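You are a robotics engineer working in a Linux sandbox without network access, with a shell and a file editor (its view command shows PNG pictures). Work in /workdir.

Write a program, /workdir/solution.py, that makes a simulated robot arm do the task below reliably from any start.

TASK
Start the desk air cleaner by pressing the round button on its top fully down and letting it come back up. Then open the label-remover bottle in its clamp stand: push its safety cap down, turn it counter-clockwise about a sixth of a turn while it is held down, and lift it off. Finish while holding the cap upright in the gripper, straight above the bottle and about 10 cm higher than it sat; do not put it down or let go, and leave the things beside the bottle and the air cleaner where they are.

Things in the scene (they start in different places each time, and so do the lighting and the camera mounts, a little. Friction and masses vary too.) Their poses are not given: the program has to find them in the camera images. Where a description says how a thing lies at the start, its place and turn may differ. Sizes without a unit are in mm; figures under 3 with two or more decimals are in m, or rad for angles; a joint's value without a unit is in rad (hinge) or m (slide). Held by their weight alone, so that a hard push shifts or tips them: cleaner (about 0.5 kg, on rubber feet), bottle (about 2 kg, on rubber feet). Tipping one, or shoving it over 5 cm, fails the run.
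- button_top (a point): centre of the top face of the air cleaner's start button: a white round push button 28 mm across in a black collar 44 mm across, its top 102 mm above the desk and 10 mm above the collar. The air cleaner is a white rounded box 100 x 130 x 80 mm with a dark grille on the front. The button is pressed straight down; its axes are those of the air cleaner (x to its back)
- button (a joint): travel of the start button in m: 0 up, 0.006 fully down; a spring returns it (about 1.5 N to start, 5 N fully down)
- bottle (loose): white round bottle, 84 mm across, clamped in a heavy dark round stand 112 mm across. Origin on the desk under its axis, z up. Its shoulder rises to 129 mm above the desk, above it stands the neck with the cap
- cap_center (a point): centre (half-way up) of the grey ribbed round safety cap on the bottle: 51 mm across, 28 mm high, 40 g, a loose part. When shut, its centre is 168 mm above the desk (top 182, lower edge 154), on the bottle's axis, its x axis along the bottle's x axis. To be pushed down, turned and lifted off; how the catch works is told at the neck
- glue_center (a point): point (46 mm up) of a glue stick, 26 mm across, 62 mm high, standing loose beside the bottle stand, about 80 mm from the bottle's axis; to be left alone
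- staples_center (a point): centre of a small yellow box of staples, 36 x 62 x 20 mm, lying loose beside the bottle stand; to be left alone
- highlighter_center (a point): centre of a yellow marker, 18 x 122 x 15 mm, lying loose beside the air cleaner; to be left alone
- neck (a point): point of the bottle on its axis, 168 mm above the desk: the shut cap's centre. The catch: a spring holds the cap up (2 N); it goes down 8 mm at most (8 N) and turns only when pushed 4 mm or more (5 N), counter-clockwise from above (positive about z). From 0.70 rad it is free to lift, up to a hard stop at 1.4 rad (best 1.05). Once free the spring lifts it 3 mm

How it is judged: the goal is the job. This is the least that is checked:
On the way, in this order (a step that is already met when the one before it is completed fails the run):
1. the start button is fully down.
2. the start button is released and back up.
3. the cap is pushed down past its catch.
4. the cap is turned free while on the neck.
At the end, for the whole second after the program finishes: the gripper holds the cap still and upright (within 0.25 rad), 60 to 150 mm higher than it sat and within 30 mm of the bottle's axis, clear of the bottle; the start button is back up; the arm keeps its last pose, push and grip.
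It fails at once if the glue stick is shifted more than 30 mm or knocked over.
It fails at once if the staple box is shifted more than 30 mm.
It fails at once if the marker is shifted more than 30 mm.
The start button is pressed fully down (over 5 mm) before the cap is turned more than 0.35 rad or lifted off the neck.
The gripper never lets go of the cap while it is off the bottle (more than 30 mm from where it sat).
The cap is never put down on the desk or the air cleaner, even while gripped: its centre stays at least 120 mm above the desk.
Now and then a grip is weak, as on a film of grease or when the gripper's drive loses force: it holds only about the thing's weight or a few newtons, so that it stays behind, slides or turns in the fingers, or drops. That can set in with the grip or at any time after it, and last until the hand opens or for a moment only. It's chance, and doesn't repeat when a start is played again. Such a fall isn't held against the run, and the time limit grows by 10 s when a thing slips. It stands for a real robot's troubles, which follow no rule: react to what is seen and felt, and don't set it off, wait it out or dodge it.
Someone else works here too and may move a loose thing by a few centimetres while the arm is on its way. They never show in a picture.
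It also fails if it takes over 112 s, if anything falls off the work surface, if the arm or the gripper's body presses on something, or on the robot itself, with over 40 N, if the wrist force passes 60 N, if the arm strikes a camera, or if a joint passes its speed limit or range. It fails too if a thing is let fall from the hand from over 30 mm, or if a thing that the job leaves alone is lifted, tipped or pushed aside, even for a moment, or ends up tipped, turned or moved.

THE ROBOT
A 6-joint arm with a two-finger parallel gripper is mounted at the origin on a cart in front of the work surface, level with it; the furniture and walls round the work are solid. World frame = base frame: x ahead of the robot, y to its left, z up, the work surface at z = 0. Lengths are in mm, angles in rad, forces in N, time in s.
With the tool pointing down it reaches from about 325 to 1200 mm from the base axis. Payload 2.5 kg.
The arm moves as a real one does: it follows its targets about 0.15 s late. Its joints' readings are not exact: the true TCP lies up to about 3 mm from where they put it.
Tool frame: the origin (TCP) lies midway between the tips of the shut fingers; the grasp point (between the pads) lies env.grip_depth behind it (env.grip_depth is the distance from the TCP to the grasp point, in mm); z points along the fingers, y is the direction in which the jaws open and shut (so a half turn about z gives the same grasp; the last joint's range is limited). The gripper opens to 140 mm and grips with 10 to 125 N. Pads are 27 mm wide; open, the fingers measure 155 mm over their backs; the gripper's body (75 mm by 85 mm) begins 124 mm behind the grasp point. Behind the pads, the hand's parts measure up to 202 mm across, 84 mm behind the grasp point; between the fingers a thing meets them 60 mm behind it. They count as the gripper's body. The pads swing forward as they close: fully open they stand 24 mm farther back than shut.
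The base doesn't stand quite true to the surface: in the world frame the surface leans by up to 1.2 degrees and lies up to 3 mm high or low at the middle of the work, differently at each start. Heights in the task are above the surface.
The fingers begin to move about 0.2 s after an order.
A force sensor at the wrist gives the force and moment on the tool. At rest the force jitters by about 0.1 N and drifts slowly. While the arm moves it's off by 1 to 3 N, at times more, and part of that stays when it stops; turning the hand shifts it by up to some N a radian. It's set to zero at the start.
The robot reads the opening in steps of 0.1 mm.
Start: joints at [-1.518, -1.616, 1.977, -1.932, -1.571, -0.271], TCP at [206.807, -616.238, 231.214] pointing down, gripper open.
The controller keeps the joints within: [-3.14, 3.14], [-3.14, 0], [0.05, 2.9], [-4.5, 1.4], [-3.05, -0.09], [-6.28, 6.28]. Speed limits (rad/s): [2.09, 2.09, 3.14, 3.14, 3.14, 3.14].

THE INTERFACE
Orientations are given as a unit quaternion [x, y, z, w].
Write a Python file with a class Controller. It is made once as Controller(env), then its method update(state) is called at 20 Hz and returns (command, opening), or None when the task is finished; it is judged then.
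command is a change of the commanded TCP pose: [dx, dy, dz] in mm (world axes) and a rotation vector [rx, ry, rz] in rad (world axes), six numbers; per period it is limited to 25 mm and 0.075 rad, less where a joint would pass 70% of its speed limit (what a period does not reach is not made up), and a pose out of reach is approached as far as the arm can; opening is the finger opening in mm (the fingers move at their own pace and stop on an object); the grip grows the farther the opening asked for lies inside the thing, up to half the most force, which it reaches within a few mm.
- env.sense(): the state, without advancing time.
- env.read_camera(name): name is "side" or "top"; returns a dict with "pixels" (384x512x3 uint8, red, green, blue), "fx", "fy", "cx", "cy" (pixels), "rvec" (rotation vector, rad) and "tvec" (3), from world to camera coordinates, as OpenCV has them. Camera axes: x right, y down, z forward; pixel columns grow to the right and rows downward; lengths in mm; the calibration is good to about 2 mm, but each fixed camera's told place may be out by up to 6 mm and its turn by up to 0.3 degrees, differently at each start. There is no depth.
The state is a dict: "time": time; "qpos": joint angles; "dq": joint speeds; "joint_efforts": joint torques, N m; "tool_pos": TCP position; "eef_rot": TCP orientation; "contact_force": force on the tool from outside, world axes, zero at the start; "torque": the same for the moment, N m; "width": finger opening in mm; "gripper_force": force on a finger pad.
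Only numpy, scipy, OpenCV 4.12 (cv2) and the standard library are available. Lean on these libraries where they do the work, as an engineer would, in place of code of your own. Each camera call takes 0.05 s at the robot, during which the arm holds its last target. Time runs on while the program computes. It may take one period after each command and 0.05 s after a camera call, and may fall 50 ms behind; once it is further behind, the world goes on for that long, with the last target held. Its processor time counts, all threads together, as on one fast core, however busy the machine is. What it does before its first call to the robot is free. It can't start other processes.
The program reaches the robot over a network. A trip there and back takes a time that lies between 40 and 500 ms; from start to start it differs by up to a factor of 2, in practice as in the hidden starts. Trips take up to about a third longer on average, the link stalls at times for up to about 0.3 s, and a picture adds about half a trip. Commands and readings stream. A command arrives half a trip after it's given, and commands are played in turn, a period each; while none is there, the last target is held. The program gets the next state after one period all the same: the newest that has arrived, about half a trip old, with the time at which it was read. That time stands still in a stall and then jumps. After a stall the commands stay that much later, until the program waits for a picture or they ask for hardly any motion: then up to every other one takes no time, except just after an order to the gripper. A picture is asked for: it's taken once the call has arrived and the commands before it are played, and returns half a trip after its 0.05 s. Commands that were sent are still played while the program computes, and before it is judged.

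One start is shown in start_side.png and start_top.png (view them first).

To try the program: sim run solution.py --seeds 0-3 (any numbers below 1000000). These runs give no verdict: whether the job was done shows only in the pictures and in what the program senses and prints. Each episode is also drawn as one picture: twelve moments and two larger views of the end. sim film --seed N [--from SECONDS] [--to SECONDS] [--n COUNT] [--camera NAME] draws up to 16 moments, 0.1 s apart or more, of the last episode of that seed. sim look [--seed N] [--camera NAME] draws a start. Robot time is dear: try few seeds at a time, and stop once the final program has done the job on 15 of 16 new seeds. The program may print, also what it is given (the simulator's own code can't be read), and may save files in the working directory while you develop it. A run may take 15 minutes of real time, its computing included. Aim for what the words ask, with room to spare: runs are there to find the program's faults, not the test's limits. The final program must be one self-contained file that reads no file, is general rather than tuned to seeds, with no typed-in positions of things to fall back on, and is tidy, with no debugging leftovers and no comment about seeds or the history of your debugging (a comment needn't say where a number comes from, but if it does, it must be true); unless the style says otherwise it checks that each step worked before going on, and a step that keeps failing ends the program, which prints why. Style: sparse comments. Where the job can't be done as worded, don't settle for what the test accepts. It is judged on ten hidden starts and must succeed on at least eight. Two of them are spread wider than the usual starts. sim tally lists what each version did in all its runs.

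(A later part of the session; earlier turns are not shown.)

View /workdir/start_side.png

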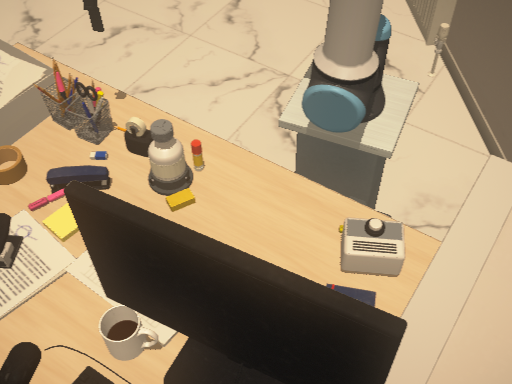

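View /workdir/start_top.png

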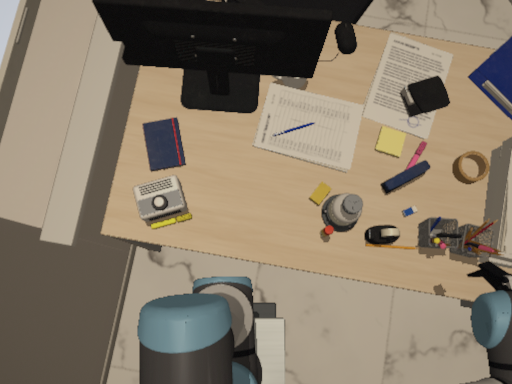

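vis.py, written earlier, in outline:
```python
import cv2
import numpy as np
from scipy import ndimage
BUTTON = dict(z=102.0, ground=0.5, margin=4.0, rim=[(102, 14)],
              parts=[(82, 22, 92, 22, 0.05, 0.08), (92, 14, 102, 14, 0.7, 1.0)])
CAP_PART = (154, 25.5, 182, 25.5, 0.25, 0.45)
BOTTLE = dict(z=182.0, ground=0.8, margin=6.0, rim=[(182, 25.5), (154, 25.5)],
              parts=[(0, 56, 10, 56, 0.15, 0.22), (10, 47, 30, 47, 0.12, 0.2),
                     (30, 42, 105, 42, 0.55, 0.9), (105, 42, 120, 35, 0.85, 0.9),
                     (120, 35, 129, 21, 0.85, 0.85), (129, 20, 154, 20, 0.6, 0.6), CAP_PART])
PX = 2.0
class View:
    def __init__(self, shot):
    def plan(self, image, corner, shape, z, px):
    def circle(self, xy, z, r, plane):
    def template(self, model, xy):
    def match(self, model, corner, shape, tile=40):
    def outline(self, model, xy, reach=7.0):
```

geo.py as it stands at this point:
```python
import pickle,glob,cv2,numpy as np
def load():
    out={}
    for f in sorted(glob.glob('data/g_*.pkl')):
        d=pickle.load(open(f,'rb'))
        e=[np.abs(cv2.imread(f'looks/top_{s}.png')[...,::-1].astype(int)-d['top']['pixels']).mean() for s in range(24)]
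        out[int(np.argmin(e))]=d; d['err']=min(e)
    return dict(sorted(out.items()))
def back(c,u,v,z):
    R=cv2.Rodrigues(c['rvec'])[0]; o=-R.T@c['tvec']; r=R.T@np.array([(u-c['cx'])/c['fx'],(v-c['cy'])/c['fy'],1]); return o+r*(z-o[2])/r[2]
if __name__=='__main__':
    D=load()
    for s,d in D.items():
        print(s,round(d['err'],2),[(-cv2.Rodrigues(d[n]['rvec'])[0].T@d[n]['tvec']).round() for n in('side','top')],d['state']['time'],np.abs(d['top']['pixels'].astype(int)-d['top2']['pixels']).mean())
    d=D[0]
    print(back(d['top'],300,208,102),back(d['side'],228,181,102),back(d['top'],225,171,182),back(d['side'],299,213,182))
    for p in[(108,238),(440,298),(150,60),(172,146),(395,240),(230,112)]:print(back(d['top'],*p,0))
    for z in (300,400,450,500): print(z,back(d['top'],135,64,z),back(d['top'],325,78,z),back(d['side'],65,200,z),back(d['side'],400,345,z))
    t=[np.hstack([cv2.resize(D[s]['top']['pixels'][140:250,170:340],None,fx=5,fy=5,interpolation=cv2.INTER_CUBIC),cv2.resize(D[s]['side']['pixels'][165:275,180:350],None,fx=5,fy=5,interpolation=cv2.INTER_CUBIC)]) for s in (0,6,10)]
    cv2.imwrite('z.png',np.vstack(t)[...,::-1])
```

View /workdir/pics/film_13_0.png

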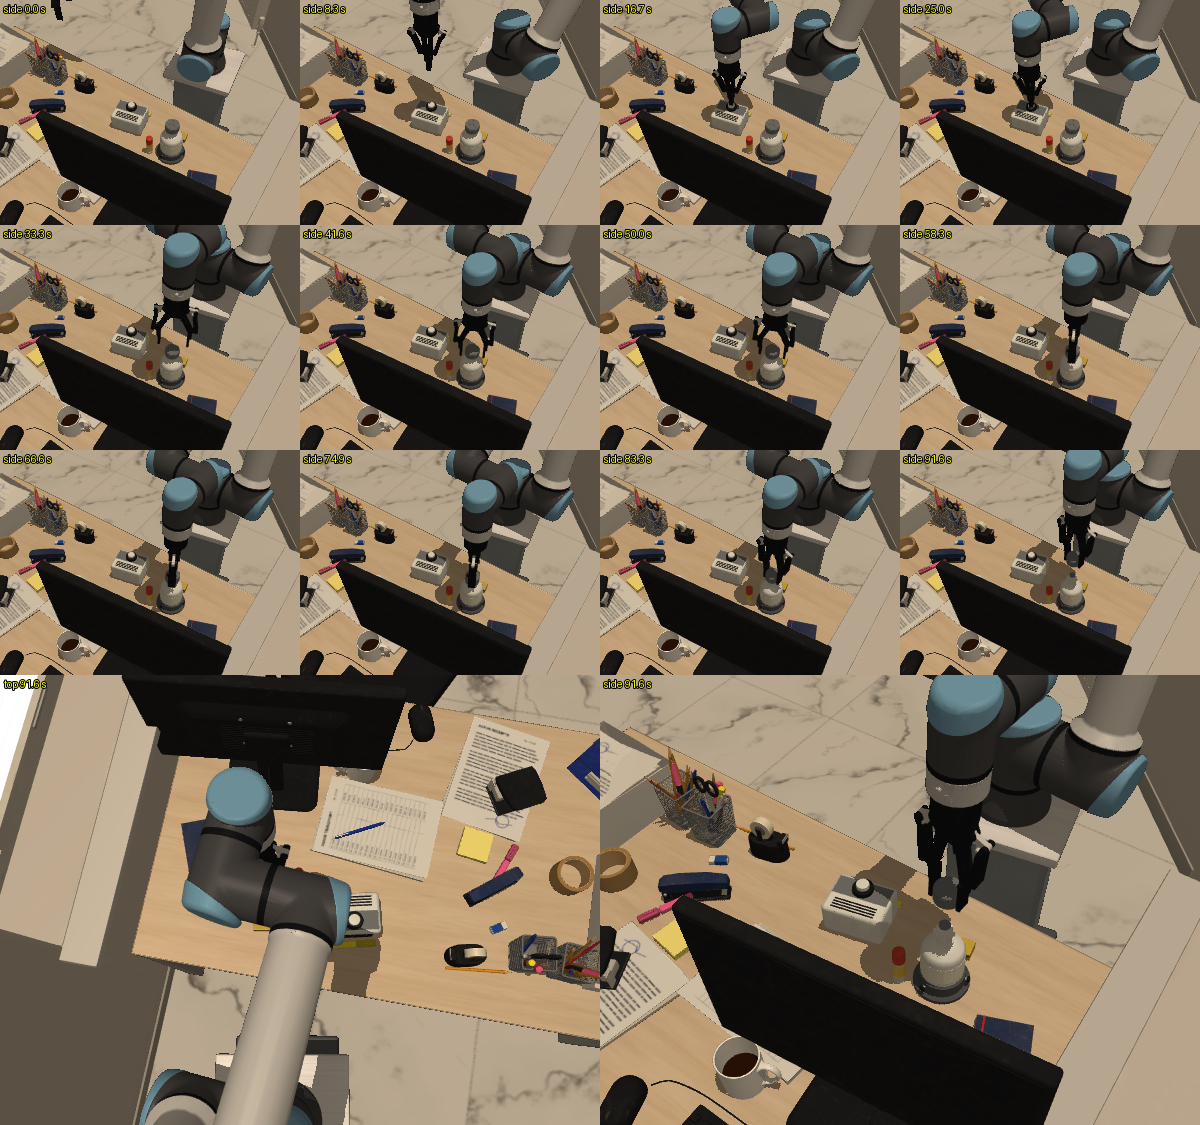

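```bash
cd /workdir; cp exp.pkl exp0.pkl; cat > t2.py <<'E'
import pickle; from vis import *
sh=pickle.load(open('exp0.pkl','rb'))[1]; cr=[]
for k,m,p in(('b',BUTTON,(460.5,-163.5)),('k',BOTTLE,(542.5,42.5)),('k2',BOTTLE,(542.5,42.5)),('end',BOTTLE,(542.5,42.5)),('end',dict(z=282.,ground=.3,margin=3,rim=[(282,25.5),(254,25.5)],parts=[(254,25.5,282,25.5,.25,.45)]),(542.5,42.5))):
    v=View(sh[k]['side']); c=np.array(p)-70; q,a=peak(v.match(m,c,(70,70),70),c); print(k,q,a,v.outline(m,q),v.outline(m,np.array(p)))
    cr.append(v.plan(v.rgb,np.array(p)-[100,75],(500,300),m['z'],.5))
cv2.imwrite('z.png',np.hstack(cr)[...,::-1])
E
python3 t2.py
```

View /workdir/z.png

```text
b [ 458.5 -165.5] 0.799332320690155 (array([ 461., -163.]), np.float64(0.6874606813236809)) (array([ 461., -163.]), np.float64(0.6874606813236809))
k [540.5  42.5] 0.7720715403556824 (array([542.5,  42.5]), np.float64(0.6694889687407657)) (array([542.5,  42.5]), np.float64(0.6719223768107253))
k2 [540.5  42.5] 0.7635306119918823 (array([542.5,  42.5]), np.float64(0.6517127799699216)) (array([542.5,  42.5]), np.float64(0.6542166223896516))
end [540.5  42.5] 0.6743044257164001 (array([533.5,  45. ]), np.float64(0.24207676629315586)) (array([536.5,  35.5]), np.float64(0.21779175292397493))
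end [568.5  -7.5] 0.6625980734825134 (array([ 5.635e+02, -5.000e-01]), np.float64(0.37852545975659646)) (array([549.5,  36. ]), np.float64(0.4810189545654876))
[ WARN:0@1.491] global loadsave.cpp:1063 imwrite_ Unsupported depth image for selected encoder is fallbacked to CV_8U.
```

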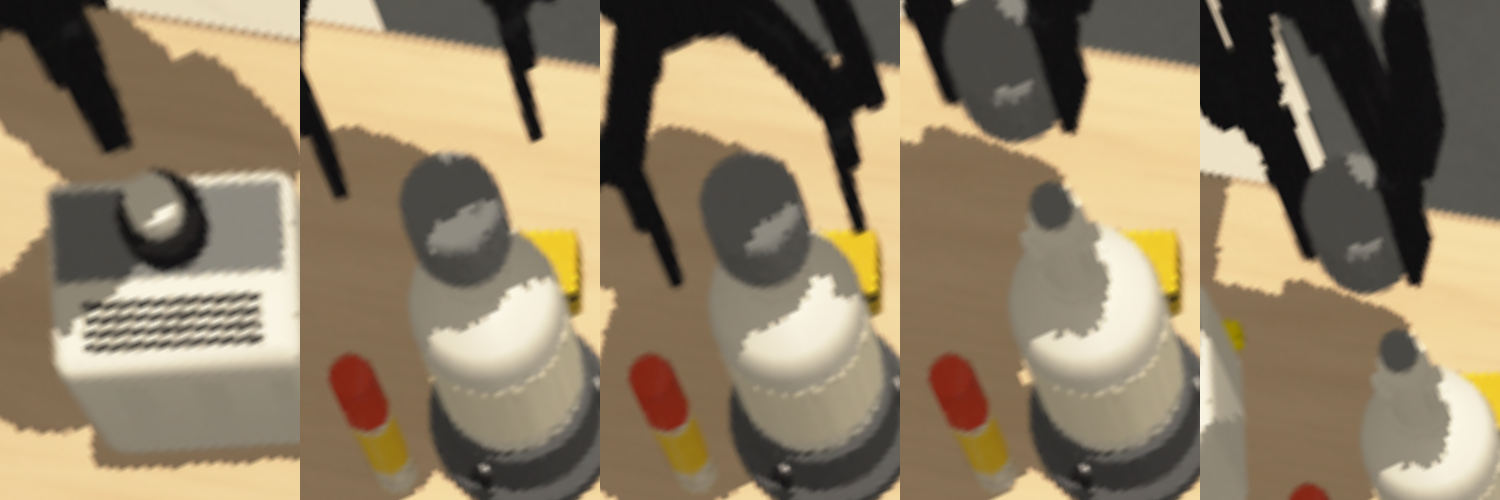

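```bash
cd /workdir; cat > solution.py <<'E'
"""Press the air cleaner's start button, then take the safety cap off the bottle and hold it."""
from collections import deque, namedtuple

import cv2
import numpy as np

BUTTON_TOP, BUTTON_TRAVEL = 102.0, 6.0
BUTTON_PRELOAD, BUTTON_RATE = 1.5, 0.58         # N, N/mm
CAP_TOP, CAP_EDGE, CAP_WIDTH = 182.0, 154.0, 51.0
CAP_PUSH, CAP_PUSH_FORCE, CAP_RATE = 6.4, 6.4, 0.7   # mm, N, N/mm
CAP_TURN, CAP_FREE, CAP_RISE = 1.05, 0.70, 3.0
LIFT = 100.0

DT = 0.05
TRAVEL_Z, GRIP_Z = 280.0, 151.0
WIDE, CLEAR, SQUEEZE = 120.0, 80.0, 42.0        # finger openings
EMPTY = 45.5                                    # narrower than this, the fingers hold no cap
FIRM = 25.0                                     # least pad force of a sound grip
TRIES = 5

PX = 2.0                                        # mm per cell of a plan view
AREA = np.array([[280.0, -480.0], [720.0, 420.0]])
SEEN = 0.42                                     # least outline score of a thing that is there

# parts: cones from the bottom up as (z0, r0, z1, r1, side shade, top shade).
# rims: circles (z, r) that show as edges; of all but the first only the near half is seen.
Model = namedtuple("Model", "z ground margin parts rims")


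def cap_model(top):
    edge, r = top - (CAP_TOP - CAP_EDGE), CAP_WIDTH / 2
    return Model(top, 0.8, 6.0, [(edge, r, top, r, 0.25, 0.45)], [(top, r), (edge, r)])


BUTTON = Model(BUTTON_TOP, 0.5, 4.0,
               [(80, 22, 92, 22, 0.05, 0.08), (92, 14, BUTTON_TOP, 14, 0.45, 1.0)], [(BUTTON_TOP, 14)])
BOTTLE = cap_model(CAP_TOP)._replace(parts=[
    (0, 56, 10, 56, 0.15, 0.22), (10, 47, 30, 47, 0.12, 0.2), (30, 42, 105, 42, 0.55, 0.9),
    (105, 42, 120, 35, 0.85, 0.9), (120, 35, 129, 21, 0.85, 0.85), (129, 18, CAP_EDGE, 18, 0.6, 0.6),
    *cap_model(CAP_TOP).parts])


class Failure(Exception):
    """The job cannot go on."""


class Retry(Exception):
    """A step did not work and may be tried again."""


class View:
    """One calibrated picture, searched for upright round things of known height."""

    def __init__(self, shot):
        self.rgb = shot["pixels"].astype(np.float32)
        self.grey = cv2.cvtColor(self.rgb, cv2.COLOR_RGB2GRAY)
        R = cv2.Rodrigues(np.asarray(shot["rvec"], float))[0]
        t = np.asarray(shot["tvec"], float).ravel()
        K = np.array([[shot["fx"], 0, shot["cx"]], [0, shot["fy"], shot["cy"]], [0, 0, 1]])
        self.P = K @ np.column_stack([R, t])
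        self.eye = -R.T @ t

    def plan(self, image, corner, shape, z, px=PX):
        """The image as it falls on the level plane at z; rows run along x, columns along y."""
        A = np.array([[0, px, corner[0]], [px, 0, corner[1]], [0, 0, z], [0, 0, 1]])
        return cv2.warpPerspective(image, self.P @ A, (int(shape[1]), int(shape[0])),
                                   flags=cv2.INTER_LINEAR | cv2.WARP_INVERSE_MAP,
                                   borderMode=cv2.BORDER_REPLICATE)

    def circle(self, xy, z, r, plane):
        """Offset from xy and radius of a level circle as it shows on the plane."""
        k = (self.eye[2] - plane) / (self.eye[2] - z)
        return (self.eye[:2] - xy) * (1 - k), r * k

    def template(self, model, xy):
        discs = []
        for z0, r0, z1, r1, side, top in model.parts:
            for s in np.linspace(0, 1, int((z1 - z0) / 4) + 2):
                c, r = self.circle(xy, z0 + s * (z1 - z0), r0 + s * (r1 - r0), model.z)
                discs.append((c, r, top if s == 1 else side))
        pad = model.margin + PX
        low = np.floor((np.min([c - r for c, r, _ in discs], 0) - pad) / PX) * PX
        high = np.max([c + r for c, r, _ in discs], 0) + pad
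        shape = np.ceil((high - low) / PX).astype(int)
        image, mask = np.full(shape, model.ground, np.float32), np.zeros(shape, np.uint8)
        for c, r, shade in discs:
            centre = tuple(round(v) for v in (c - low)[::-1] / PX * 16)
            cv2.circle(image, centre, int(r / PX * 16), shade, -1, shift=4)
            cv2.circle(mask, centre, int((r + model.margin) / PX * 16), 1, -1, shift=4)
        return cv2.GaussianBlur(image, (0, 0), 0.8), mask, low

    def match(self, model, area, tile=75):
        """Correlation with the model at each cell of the area."""
        score = np.zeros(np.round((area[1] - area[0]) / PX).astype(int), np.float32)
        for i in range(0, score.shape[0], tile):
            for j in range(0, score.shape[1], tile):
                part = score[i:i + tile, j:j + tile]
                corner = area[0] + PX * np.array([i, j])
                image, mask, low = self.template(model, corner + PX * np.array(part.shape) / 2)
                plan = self.plan(self.grey, corner + low, np.add(part.shape, image.shape) - 1, model.z)
                part[:] = cv2.matchTemplate(plan, image, cv2.TM_CCOEFF_NORMED, mask=mask)
        return np.where(np.abs(score) <= 1, score, 0)

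    def outline(self, model, xy, reach=9.0):
        """The place within reach of xy where the model's rims lie best on edges, and its score."""
        px, half = 0.5, 70.0 + reach
        n, k = int(2 * half / px), int(reach / px)
        plan = cv2.GaussianBlur(self.plan(self.rgb, xy - half, (n, n), model.z, px), (0, 0), 1.5)
        grad = np.stack([cv2.Sobel(plan, -1, 0, 1), cv2.Sobel(plan, -1, 1, 0)], -1) / (8 * px)
        grad /= np.sqrt((grad ** 2).sum((2, 3), keepdims=True)) + 8.0
        fits = []
        for index, rim in enumerate(model.rims):
            c, r = self.circle(xy, *rim, model.z)
            for normal in map(heading, np.linspace(0, 2 * np.pi, 48, endpoint=False)):
                if index == 0 or normal @ (self.eye[:2] - xy) > 0:
                    i, j = np.round((c + r * normal + half) / px).astype(int)
                    fits.append(np.linalg.norm(grad[i - k:i + k + 1, j - k:j + k + 1] @ normal, axis=-1))
        score = np.mean(fits, 0)
        return xy + (argmax(score) - k) * px, float(score.max())

    def find(self, model, near, reach):
        area = np.array([near - reach, near + reach])
        match = self.match(model, area)
        xy, score = self.outline(model, area[0] + PX * argmax(match))
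        return xy if match.max() > 0.4 and score > SEEN else None


def argmax(array):
    return np.array(np.unravel_index(np.argmax(array), array.shape))


def heading(angle):
    return np.array([np.cos(angle), np.sin(angle)])


def bearing(xy):
    return np.arctan2(xy[1], xy[0])


def wrap(angle):
    return (angle + np.pi) % (2 * np.pi) - np.pi


def tool_yaw(state):
    return 2 * bearing(state["eef_rot"])


class Thing:
    """A thing found with both cameras and followed with the side one, which the arm does not block."""

    def __init__(self, name, model, side, top):
        self.name, self.model = name, model
        # The cameras disagree by some mm, so each one's match is widened before they are summed.
        slack = cv2.getStructuringElement(cv2.MORPH_ELLIPSE, (15, 15))
        both = sum(cv2.dilate(view.match(model, AREA), slack) for view in (side, top))
        rough = AREA[0] + PX * argmax(both)
        from_side, from_top = side.find(model, rough, 30), top.find(model, rough, 30)
        if from_side is None or from_top is None:
            raise Retry(f"the {name} was not found in both pictures")
        self.xy = 0.38 * from_side + 0.62 * from_top
        self.side_error = from_side - self.xy
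        self.facing = bearing(side.eye[:2] - self.xy)

    def follow(self, side):
        """Take the place from a new side picture; tells whether the thing has moved."""
        seen = side.find(self.model, self.xy + self.side_error, 74)
        if seen is None:
            raise Retry(f"the {self.name} is not seen where it was")
        moved = np.linalg.norm(seen - self.side_error - self.xy) > 3
        if moved:
            print(f"the {self.name} has moved")
            self.xy = seen - self.side_error
        return moved


class Arm:
    """Motions of the downward tool, as generators that yield once per period."""

    def __init__(self, state):
        self.states = deque([state], maxlen=40)
        self.pos = np.array(state["tool_pos"], float)
        self.yaw = wrap(tool_yaw(state))
        self.opening = float(state["width"])

    def sense(self, state):
        if state["time"] > self.states[-1]["time"]:
            self.states.append(state)

    @property
    def now(self):
        return self.states[-1]

    @property
    def z(self):
        return self.now["tool_pos"][2]

    def recent(self, key, count):
        return np.array([s[key] for s in list(self.states)[-count:]])

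    def force(self, count=3):
        return np.median(self.recent("contact_force", count), 0)

    def wait(self, done, timeout):
        for _ in range(int(timeout / DT)):
            if done():
                return True
            yield
        return False

    def settle(self, give=0.5):
        """Wait until the readings show the arm at rest at its target; under load it gives a little."""
        def arrived():
            places = self.recent("tool_pos", 4)
            return (np.linalg.norm(places[-1] - self.pos) < give and np.ptp(places, axis=0).max() < 0.08
                    and abs(wrap(tool_yaw(self.now) - self.yaw)) < 0.01)
        if not (yield from self.wait(arrived, 4.0)):
            raise Retry("the arm did not reach its target")

    def glide(self, xy=None, z=None, yaw=None, speed=300.0, check=None):
        """A smooth move, on an arc about the base."""
        def polar(p, height, turn):
            return np.array([np.hypot(*p), bearing(p), height, turn])
        start = polar(self.pos[:2], self.pos[2], self.yaw)
        step = polar(self.pos[:2] if xy is None else xy, self.pos[2] if z is None else z,
                     self.yaw if yaw is None else yaw) - start
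        length = np.linalg.norm([step[0], step[1] * start[0], step[2]])
        duration = max(1.5 * length / speed, 1.5 * abs(step[3]) / 1.1, np.sqrt(6 * length / 1200))
        for u in np.linspace(0, 1, int(duration / DT) + 3)[1:]:
            r, angle, height, self.yaw = start + step * u * u * (3 - 2 * u)
            self.pos = np.array([*(r * heading(angle)), height])
            yield
            if check:
                check()

    def move(self, give=0.5, **target):
        yield from self.glide(**target)
        yield from self.settle(give)

    def creep(self, z, felt, lead):
        """Move up or down to z until felt(). The target stays within lead of the last reading,
        which bounds the overshoot however late the link is."""
        for _ in range(int(20 / DT)):
            if felt():
                return True
            if abs(self.z - z) < 0.6:
                return False
            goal = np.clip(z, self.z - lead, self.z + lead)
            self.pos[2] += np.clip(goal - self.pos[2], -0.12 * lead, 0.12 * lead)
            yield
        raise Retry("the arm is held up")

    def fingers(self, opening):
        self.opening = opening
        if not (yield from self.wait(lambda: abs(self.now["width"] - opening) < 1.5, 4.0)):
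            raise Retry("the fingers did not reach their opening")

    def jaw_axis(self):
        return heading(self.yaw - np.pi / 2)


class Controller:
    def __init__(self, env):
        self.env = env
        self.arm = Arm(env.sense())
        self.button = self.bottle = None
        self.axis = None            # the bottle's axis as felt
        self.turned = 0.0           # how far the cap is taken to be turned
        self.zero = (0.0, 0.0)      # vertical force reading of the free hand, and its yaw then
        self.zero_slope = 0.0       # how that reading shifts with yaw
        self.sag = 0.0              # how far the cap has slid down in the fingers
        self.script = self.job()

    def update(self, state):
        arm = self.arm
        arm.sense(state)
        pos, yaw = arm.pos.copy(), arm.yaw
        try:
            next(self.script)
        except StopIteration:
            return None
        except (Failure, Retry) as why:
            print(f"stopped: {why}")
            return None
        return np.array([*(arm.pos - pos), 0.0, 0.0, arm.yaw - yaw]), arm.opening

    def job(self):
        yield from self.attempt("finding the things", self.survey, self.stand_back)
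        yield from self.attempt("pressing the button", self.press_button, self.stand_back)
        yield from self.attempt("centring on the cap", self.centre_on_cap, self.stand_back)
        yield from self.attempt("taking the cap off", self.take_cap, self.let_cap_go)
        print("done: the button was pressed and the cap is held above the bottle")

    def attempt(self, what, step, recover):
        for tries_left in reversed(range(TRIES)):
            try:
                return (yield from step())
            except Retry as why:
                print(f"{what}: {why}")
            if tries_left:
                yield from recover()
        raise Failure(f"{what} failed {TRIES} times")

    def look(self, camera):
        return View(self.env.read_camera(camera))

    def tare(self):
        self.zero = (self.arm.force(5)[2], self.arm.yaw)

    def load(self, count=3):
        """Upward force on the tool since the last tare."""
        force, yaw = self.zero
        return self.arm.force(count)[2] - force - self.zero_slope * wrap(tool_yaw(self.arm.now) - yaw)

    def survey(self):
        side, top = self.look("side"), self.look("top")
        self.button = Thing("button", BUTTON, side, top)
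        self.bottle = Thing("bottle", BOTTLE, side, top)
        yield

    def leave_view(self):
        yield from self.arm.glide(z=TRAVEL_Z, speed=150)
        yield from self.arm.move(xy=550 * heading(-1.1))

    def stand_back(self):
        yield from self.leave_view()
        if self.bottle:
            yield from self.survey()

    def hover(self, thing, z):
        """Come to rest over the thing, wherever it now is, with the jaws side-on to the side camera."""
        for _ in range(TRIES):
            yield from self.arm.move(xy=thing.xy, z=z, yaw=thing.facing, speed=200)
            if not thing.follow(self.look("side")):
                return
        raise Retry(f"the {thing.name} keeps moving")

    def press_button(self):
        arm = self.arm
        arm.opening = 0.0
        yield from arm.glide(z=TRAVEL_Z)
        yield from arm.glide(xy=self.button.xy, yaw=self.button.facing)
        yield from self.hover(self.button, BUTTON_TOP + 42)
        yield from arm.move(z=BUTTON_TOP + 13, speed=80)
        self.tare()
        if not (yield from arm.creep(BUTTON_TOP - 13, lambda: self.load() > 0.9, lead=2.0)):
            raise Retry("no button was felt")
        yield from arm.settle(give=1.6)
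        if not 0.8 < self.load() < 4.5:
            raise Retry("what was touched does not give like the button")
        top = arm.z + (self.load() - BUTTON_PRELOAD) / BUTTON_RATE
        for extra in (0.55, 1.15, 1.75):
            yield from arm.glide(z=top - BUTTON_TRAVEL - extra, speed=12)
            yield from arm.wait(lambda: self.load() > 7.0, 1.5)
            yield from arm.settle(give=1.6)
            if self.load() > 7.0:
                break
        if self.load() <= 7.0 or top - arm.z < BUTTON_TRAVEL - 0.9:
            raise Retry("the button was not felt to reach its stop")
        yield from arm.move(z=top - 1.0, speed=20)
        if self.load() < 0.7:
            raise Retry("the button did not come back up")
        yield from arm.glide(z=TRAVEL_Z - 30)

    def centre_on_cap(self):
        arm, bottle = self.arm, self.bottle
        arm.opening = WIDE
        yield from arm.glide(xy=bottle.xy, yaw=bottle.facing)
        for _ in range(TRIES):
            yield from self.hover(bottle, CAP_TOP + 20)
            self.tare()
            yield from arm.move(z=GRIP_Z, speed=80, check=self.check_clear)
            if not bottle.follow(self.look("side")):
                break
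            yield from arm.glide(z=CAP_TOP + 20)
        else:
            raise Retry("the bottle keeps moving")
        across = heading(arm.yaw)
        offset = yield from self.feel_offset()
        self.tare()
        yield from arm.move(xy=arm.pos[:2] + offset * arm.jaw_axis(), yaw=bottle.facing - CAP_TURN)
        self.zero_slope = (self.zero[0] - arm.force(4)[2]) / CAP_TURN
        offset = yield from self.feel_offset()
        self.axis = arm.pos[:2] + across * offset / (across @ arm.jaw_axis())

    def check_clear(self):
        if self.load() > 6.0:
            raise Retry("the fingers came down on something")

    def feel_offset(self):
        """Close until one pad touches the cap; gives the cap's offset along the jaws."""
        arm = self.arm
        rest, least = arm.force(4)[:2], CAP_WIDTH + 1.5
        yield from arm.fingers(CLEAR)
        offset = 0.0
        for _ in range(int(15 / DT)):
            push = (arm.force()[:2] - rest) @ arm.jaw_axis()
            if abs(push) > 0.6 and arm.now["gripper_force"] > 0.1:
                offset = np.sign(push) * (arm.recent("width", 2)[0] + 0.4 - CAP_WIDTH) / 2
                break
            if arm.now["width"] < least + 0.2:
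                break
            arm.opening = max(least, arm.opening - 0.45, min(arm.opening, arm.now["width"] - 4.5))
            yield
        else:
            raise Retry("the fingers did not close")
        yield from arm.fingers(CLEAR + 2 * abs(offset))
        return offset

    def take_cap(self):
        arm = self.arm
        turn = CAP_TURN - self.turned if self.turned < CAP_FREE + 0.1 else 0.0
        yield from arm.move(xy=self.axis, z=GRIP_Z, yaw=self.bottle.facing - turn, speed=80)
        yield from self.grip()
        if turn:
            yield from self.push_cap()
            yield from self.turn_cap(turn)
        yield from self.lift_cap()

    def grip(self):
        arm = self.arm
        self.tare()
        self.sag = 0.0
        for arm.opening in np.linspace(CAP_WIDTH + 9, SQUEEZE, 20):
            yield
        yield from arm.wait(lambda: arm.recent("gripper_force", 4).min() > 2 * FIRM, 2.2)
        self.check_grip()

    def check_grip(self):
        if self.arm.now["width"] < EMPTY:
            raise Retry("the cap is not in the fingers")
        if self.arm.recent("gripper_force", 2).max() < FIRM:
            raise Retry("the grip is weak")

    def push_cap(self):
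        arm = self.arm
        yield from arm.move(z=GRIP_Z - CAP_PUSH, speed=12, give=1.2, check=self.check_grip)
        if 3.5 < self.load() < CAP_PUSH_FORCE - 0.9:
            more = (CAP_PUSH_FORCE - self.load()) / CAP_RATE
            yield from arm.move(z=arm.pos[2] - more, speed=12, give=1.0, check=self.check_grip)
        if self.load() < CAP_PUSH_FORCE - 1.2:
            raise Retry("the cap slid in the fingers instead of going down")

    def turn_cap(self, turn):
        arm = self.arm
        start, before, pushed = arm.yaw, self.turned, min(self.load(), CAP_PUSH_FORCE + 1)
        twist = arm.recent("torque", 4)[:, 2].mean()
        for _ in range(int(15 / DT)):
            self.check_grip()
            if self.load(5) < pushed - 2.0:
                raise Retry("the cap came up while it was turned")
            done = wrap(tool_yaw(arm.now) - start)
            if abs(np.median(arm.recent("torque", 3)[:, 2]) - twist) > 0.4:
                raise Retry("the cap does not turn")
            self.turned = before + done
            if done > turn - 0.02:
                return
            arm.yaw = max(arm.yaw, min(arm.yaw + 0.025, start + done + 0.22, start + turn))
            yield
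        raise Retry("the wrist does not turn")

    def lift_cap(self):
        arm = self.arm
        yield from arm.glide(z=GRIP_Z - 1, speed=15, check=self.check_grip)
        yield from arm.wait(lambda: arm.z > GRIP_Z - 2.5, 2.0)
        if (yield from arm.creep(GRIP_Z + CAP_RISE + 2, lambda: self.load() < -3.5, lead=1.8)):
            # It is short of CAP_FREE, so the turn this leaves cannot run into the hard stop.
            self.turned = min(self.turned, CAP_TURN - 0.65)
            raise Retry("the cap is still caught")
        self.check_grip()
        yield from arm.move(z=GRIP_Z + LIFT, speed=70, check=self.check_grip)
        self.sag = self.see_sag(self.look("side"))
        yield
        self.check_grip()
        if self.sag > 7:
            raise Retry("the cap slides out of the fingers")

    def see_sag(self, side):
        xy = self.bottle.xy + self.bottle.side_error
        sags = np.arange(-4.0, 26.0, 2.0)
        scores = [side.outline(cap_model(CAP_TOP + LIFT - s), xy, reach=1.5)[1] for s in sags]
        return sags[np.argmax(scores)]

    def let_cap_go(self):
        """Leave the cap on the neck and open the fingers, ready for a new grip."""
        arm = self.arm
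        yield from arm.wait(lambda: abs(arm.z - arm.pos[2]) < 1.5, 2.0)
        lifted = arm.pos[2] > GRIP_Z + 8
        if lifted and arm.now["width"] > EMPTY:
            yield from arm.move(z=min(arm.pos[2], GRIP_Z + 12 + self.sag), speed=70)
            yield from arm.creep(GRIP_Z + CAP_RISE - 1, lambda: self.load() > 1.5, lead=3.5)
        yield from arm.fingers(WIDE if lifted else CLEAR)
        if lifted:
            xy = self.bottle.xy + self.bottle.side_error
            if self.look("side").outline(cap_model(CAP_TOP + CAP_RISE), xy, reach=6)[1] < SEEN:
                raise Failure("the cap has fallen off the bottle")
E
cat > dev_tail.py <<'E'

import pickle, os, time, builtins
_C=Controller
class Controller(_C):
    def __init__(s,env):
        s.log=[]; s.shots=[]; s.last=None; s.marks=[]
        super().__init__(env)
    def look(s,c):
        sh=s.env.read_camera(c); s.shots.append((s.arm.now['time'],c,sh)); return View(sh)
    def see_sag(s,side):
        r=super().see_sag(side); xy=s.bottle.xy+s.bottle.side_error
        print('sag',r,np.round([side.outline(cap_model(CAP_TOP+LIFT-k),xy,reach=1.5)[1] for k in np.arange(-4,26,2.)],2)); return r
    def feel_offset(s):
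        r=yield from super().feel_offset(); print('offset %.1f'%r); return r
    def update(s,st):
        r=super().update(st); g=s.script; names=[]
        while g is not None and getattr(g,'gi_frame',None): names.append(g.gi_code.co_name); g=g.gi_yieldfrom
        names=[n for n in names if n not in('job','attempt','move','glide','settle','wait','creep','fingers')]
        tag=names[-1] if names else 'end'
        if tag!=s.last: s.marks.append('%s@%.1f'%(tag,st['time'])); s.last=tag
        s.log.append((tag,st,s.arm.pos.copy(),s.arm.yaw,s.arm.opening))
        if r is None:
            print(' '.join(s.marks)); 
            print('btn',s.button and s.button.xy.round(),'bottle',s.bottle and s.bottle.xy.round(),'axis',s.axis,'slope %.2f'%s.zero_slope,'w',st['width'],'g %.0f'%st['gripper_force'])
            os.makedirs('logs',exist_ok=True); f='logs/%d.pkl'%(time.time()*10%1e7); print(f)
            pickle.dump((s.log,s.shots),open(f,'wb'))
        return r
E
cat > t3.py <<'E'
from geo import *; from solution import *; import time
D=load()
for s in range(24):
    d=D.get(s) or {n:dict(D[0][n],pixels=cv2.imread(f'looks/{n}_{s}.png')[...,::-1].copy()) for n in('side','top')}
    if s not in D: continue
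    V=[View(d[n]) for n in('side','top')]; t=time.process_time()
    T=[Thing('x',m,*V) for m in(BUTTON,BOTTLE)]
    print(s,[(x.xy.round(),x.side_error.round()) for x in T],round(time.process_time()-t,2))
E
python3 t3.py; cat solution.py dev_tail.py > dev.py; sim run dev.py --seeds 1-3
```

```text
0 [(array([ 464., -166.]), array([-3.,  3.])), (array([548.,  41.]), array([-6.,  1.]))] 1.55
1 [(array([474., 169.]), array([ 4., -4.])), (array([ 497., -298.]), array([ 2., -6.]))] 1.6
2 [(array([ 411., -270.]), array([10.,  6.])), (array([525., -21.]), array([4., 2.]))] 1.69
3 [(array([522.,  41.]), array([3., 3.])), (array([ 406., -187.]), array([4., 3.]))] 1.66
4 [(array([ 476., -204.]), array([ 4., -3.])), (array([544.,  46.]), array([ 3., -3.]))] 1.6
5 [(array([472., 250.]), array([-2.,  0.])), (array([ 457., -250.]), array([ 4., -1.]))] 1.56
6 [(array([ 480., -261.]), array([2., 6.])), (array([519.,  36.]), array([0., 4.]))] 1.56
7 [(array([450.,  30.]), array([-2., -0.])), (array([ 474., -249.]), array([-1.,  1.]))] 1.55
8 [(array([ 489., -201.]), array([-1., -3.])), (array([502.,  99.]), array([-2., -3.]))] 1.58
9 [(array([455., 140.]), array([-1.,  0.])), (array([530., -76.]), array([-1.,  1.]))] 1.69
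10 [(array([ 459., -265.]), array([1., 3.])), (array([554.,  22.]), array([-2.,  2.]))] 1.61
11 [(array([ 483., -247.]), array([11., -1.])), (array([448.,  45.]), array([11., -1.]))] 1.55
seed 1: ran (61.22 s, 0.74 s of it while the program computed)
  peaks (forces smoothed over 0.04 s; joint_speed as a share of its limit): {'wrist_N': 13.48, 'joint_speed': 0.32}
  printed:
    offset 6.3
    offset -2.5
    sag 0.0 [0.53 0.63 0.65 0.65 0.61 0.53 0.51 0.44 0.41 0.35 0.29 0.26 0.25 0.32
     0.38]
    done: the button was pressed and the cap is held above the bottle
    survey@0.0 press_button@1.8 hover@7.7 press_button@9.8 centre_on_cap@21.7 hover@24.1 centre_on_cap@25.6 feel_offset@28.3 centre_on_cap@34.4 feel_offset@36.6 take_cap@43.9 grip@44.9 push_cap@46.6 turn_cap@48.3 lift_cap@52.0 end@59.5
    btn [474. 169.] bottle [ 497. -298.] axis [ 503.43369556 -301.19153034] slope 0.38 w 48.763 g 62
    logs/2166895.pkl
seed 2: ran (54.52 s, 0.76 s of it while the program computed)
  peaks (forces smoothed over 0.04 s; joint_speed as a share of its limit): {'wrist_N': 15.38, 'joint_speed': 0.33}
  printed:
    offset 0.0
    offset 6.1
    sag 2.0 [0.59 0.7  0.72 0.72 0.71 0.61 0.5  0.39 0.28 0.24 0.24 0.26 0.3  0.37
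     0.43]
    done: the button was pressed and the cap is held above the bottle
    survey@0.0 press_button@1.6 hover@4.7 press_button@6.8 centre_on_cap@18.8 hover@20.2 centre_on_cap@21.7 feel_offset@24.3 centre_on_cap@32.0 feel_offset@34.1 take_cap@38.2 grip@39.4 push_cap@40.9 turn_cap@42.6 lift_cap@46.2 end@52.9
    btn [ 411. -270.] bottle [525. -21.] axis [518.61146405 -23.54166587] slope 0.33 w 48.641999999999996 g 62
    logs/2166686.pkl
seed 3: ran (62.47 s, 0.77 s of it while the program computed)
  peaks (forces smoothed over 0.04 s; joint_speed as a share of its limit): {'wrist_N': 17.22, 'joint_speed': 0.33}
  printed:
    offset 0.0
    offset 0.0
    sag 2.0 [0.46 0.54 0.57 0.59 0.5  0.38 0.3  0.23 0.2  0.18 0.19 0.19 0.22 0.3
     0.33]
    done: the button was pressed and the cap is held above the bottle
    survey@0.0 press_button@1.8 hover@6.9 press_button@9.0 centre_on_cap@23.4 hover@24.9 centre_on_cap@26.5 feel_offset@29.2 centre_on_cap@37.2 feel_offset@39.4 take_cap@45.7 grip@45.8 push_cap@47.4 turn_cap@49.2 lift_cap@53.1 end@60.7
    btn [522.  41.] bottle [ 406. -187.] axis [ 405.97 -187.29] slope 0.11 w 48.279 g 62
    logs/2166847.pkl
seed 1 drawn, picture: /workdir/pics/film_16_1.png
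seed 2 drawn, picture: /workdir/pics/film_16_2.png
seed 3 drawn, picture: /workdir/pics/film_16_3.png
3 run
```

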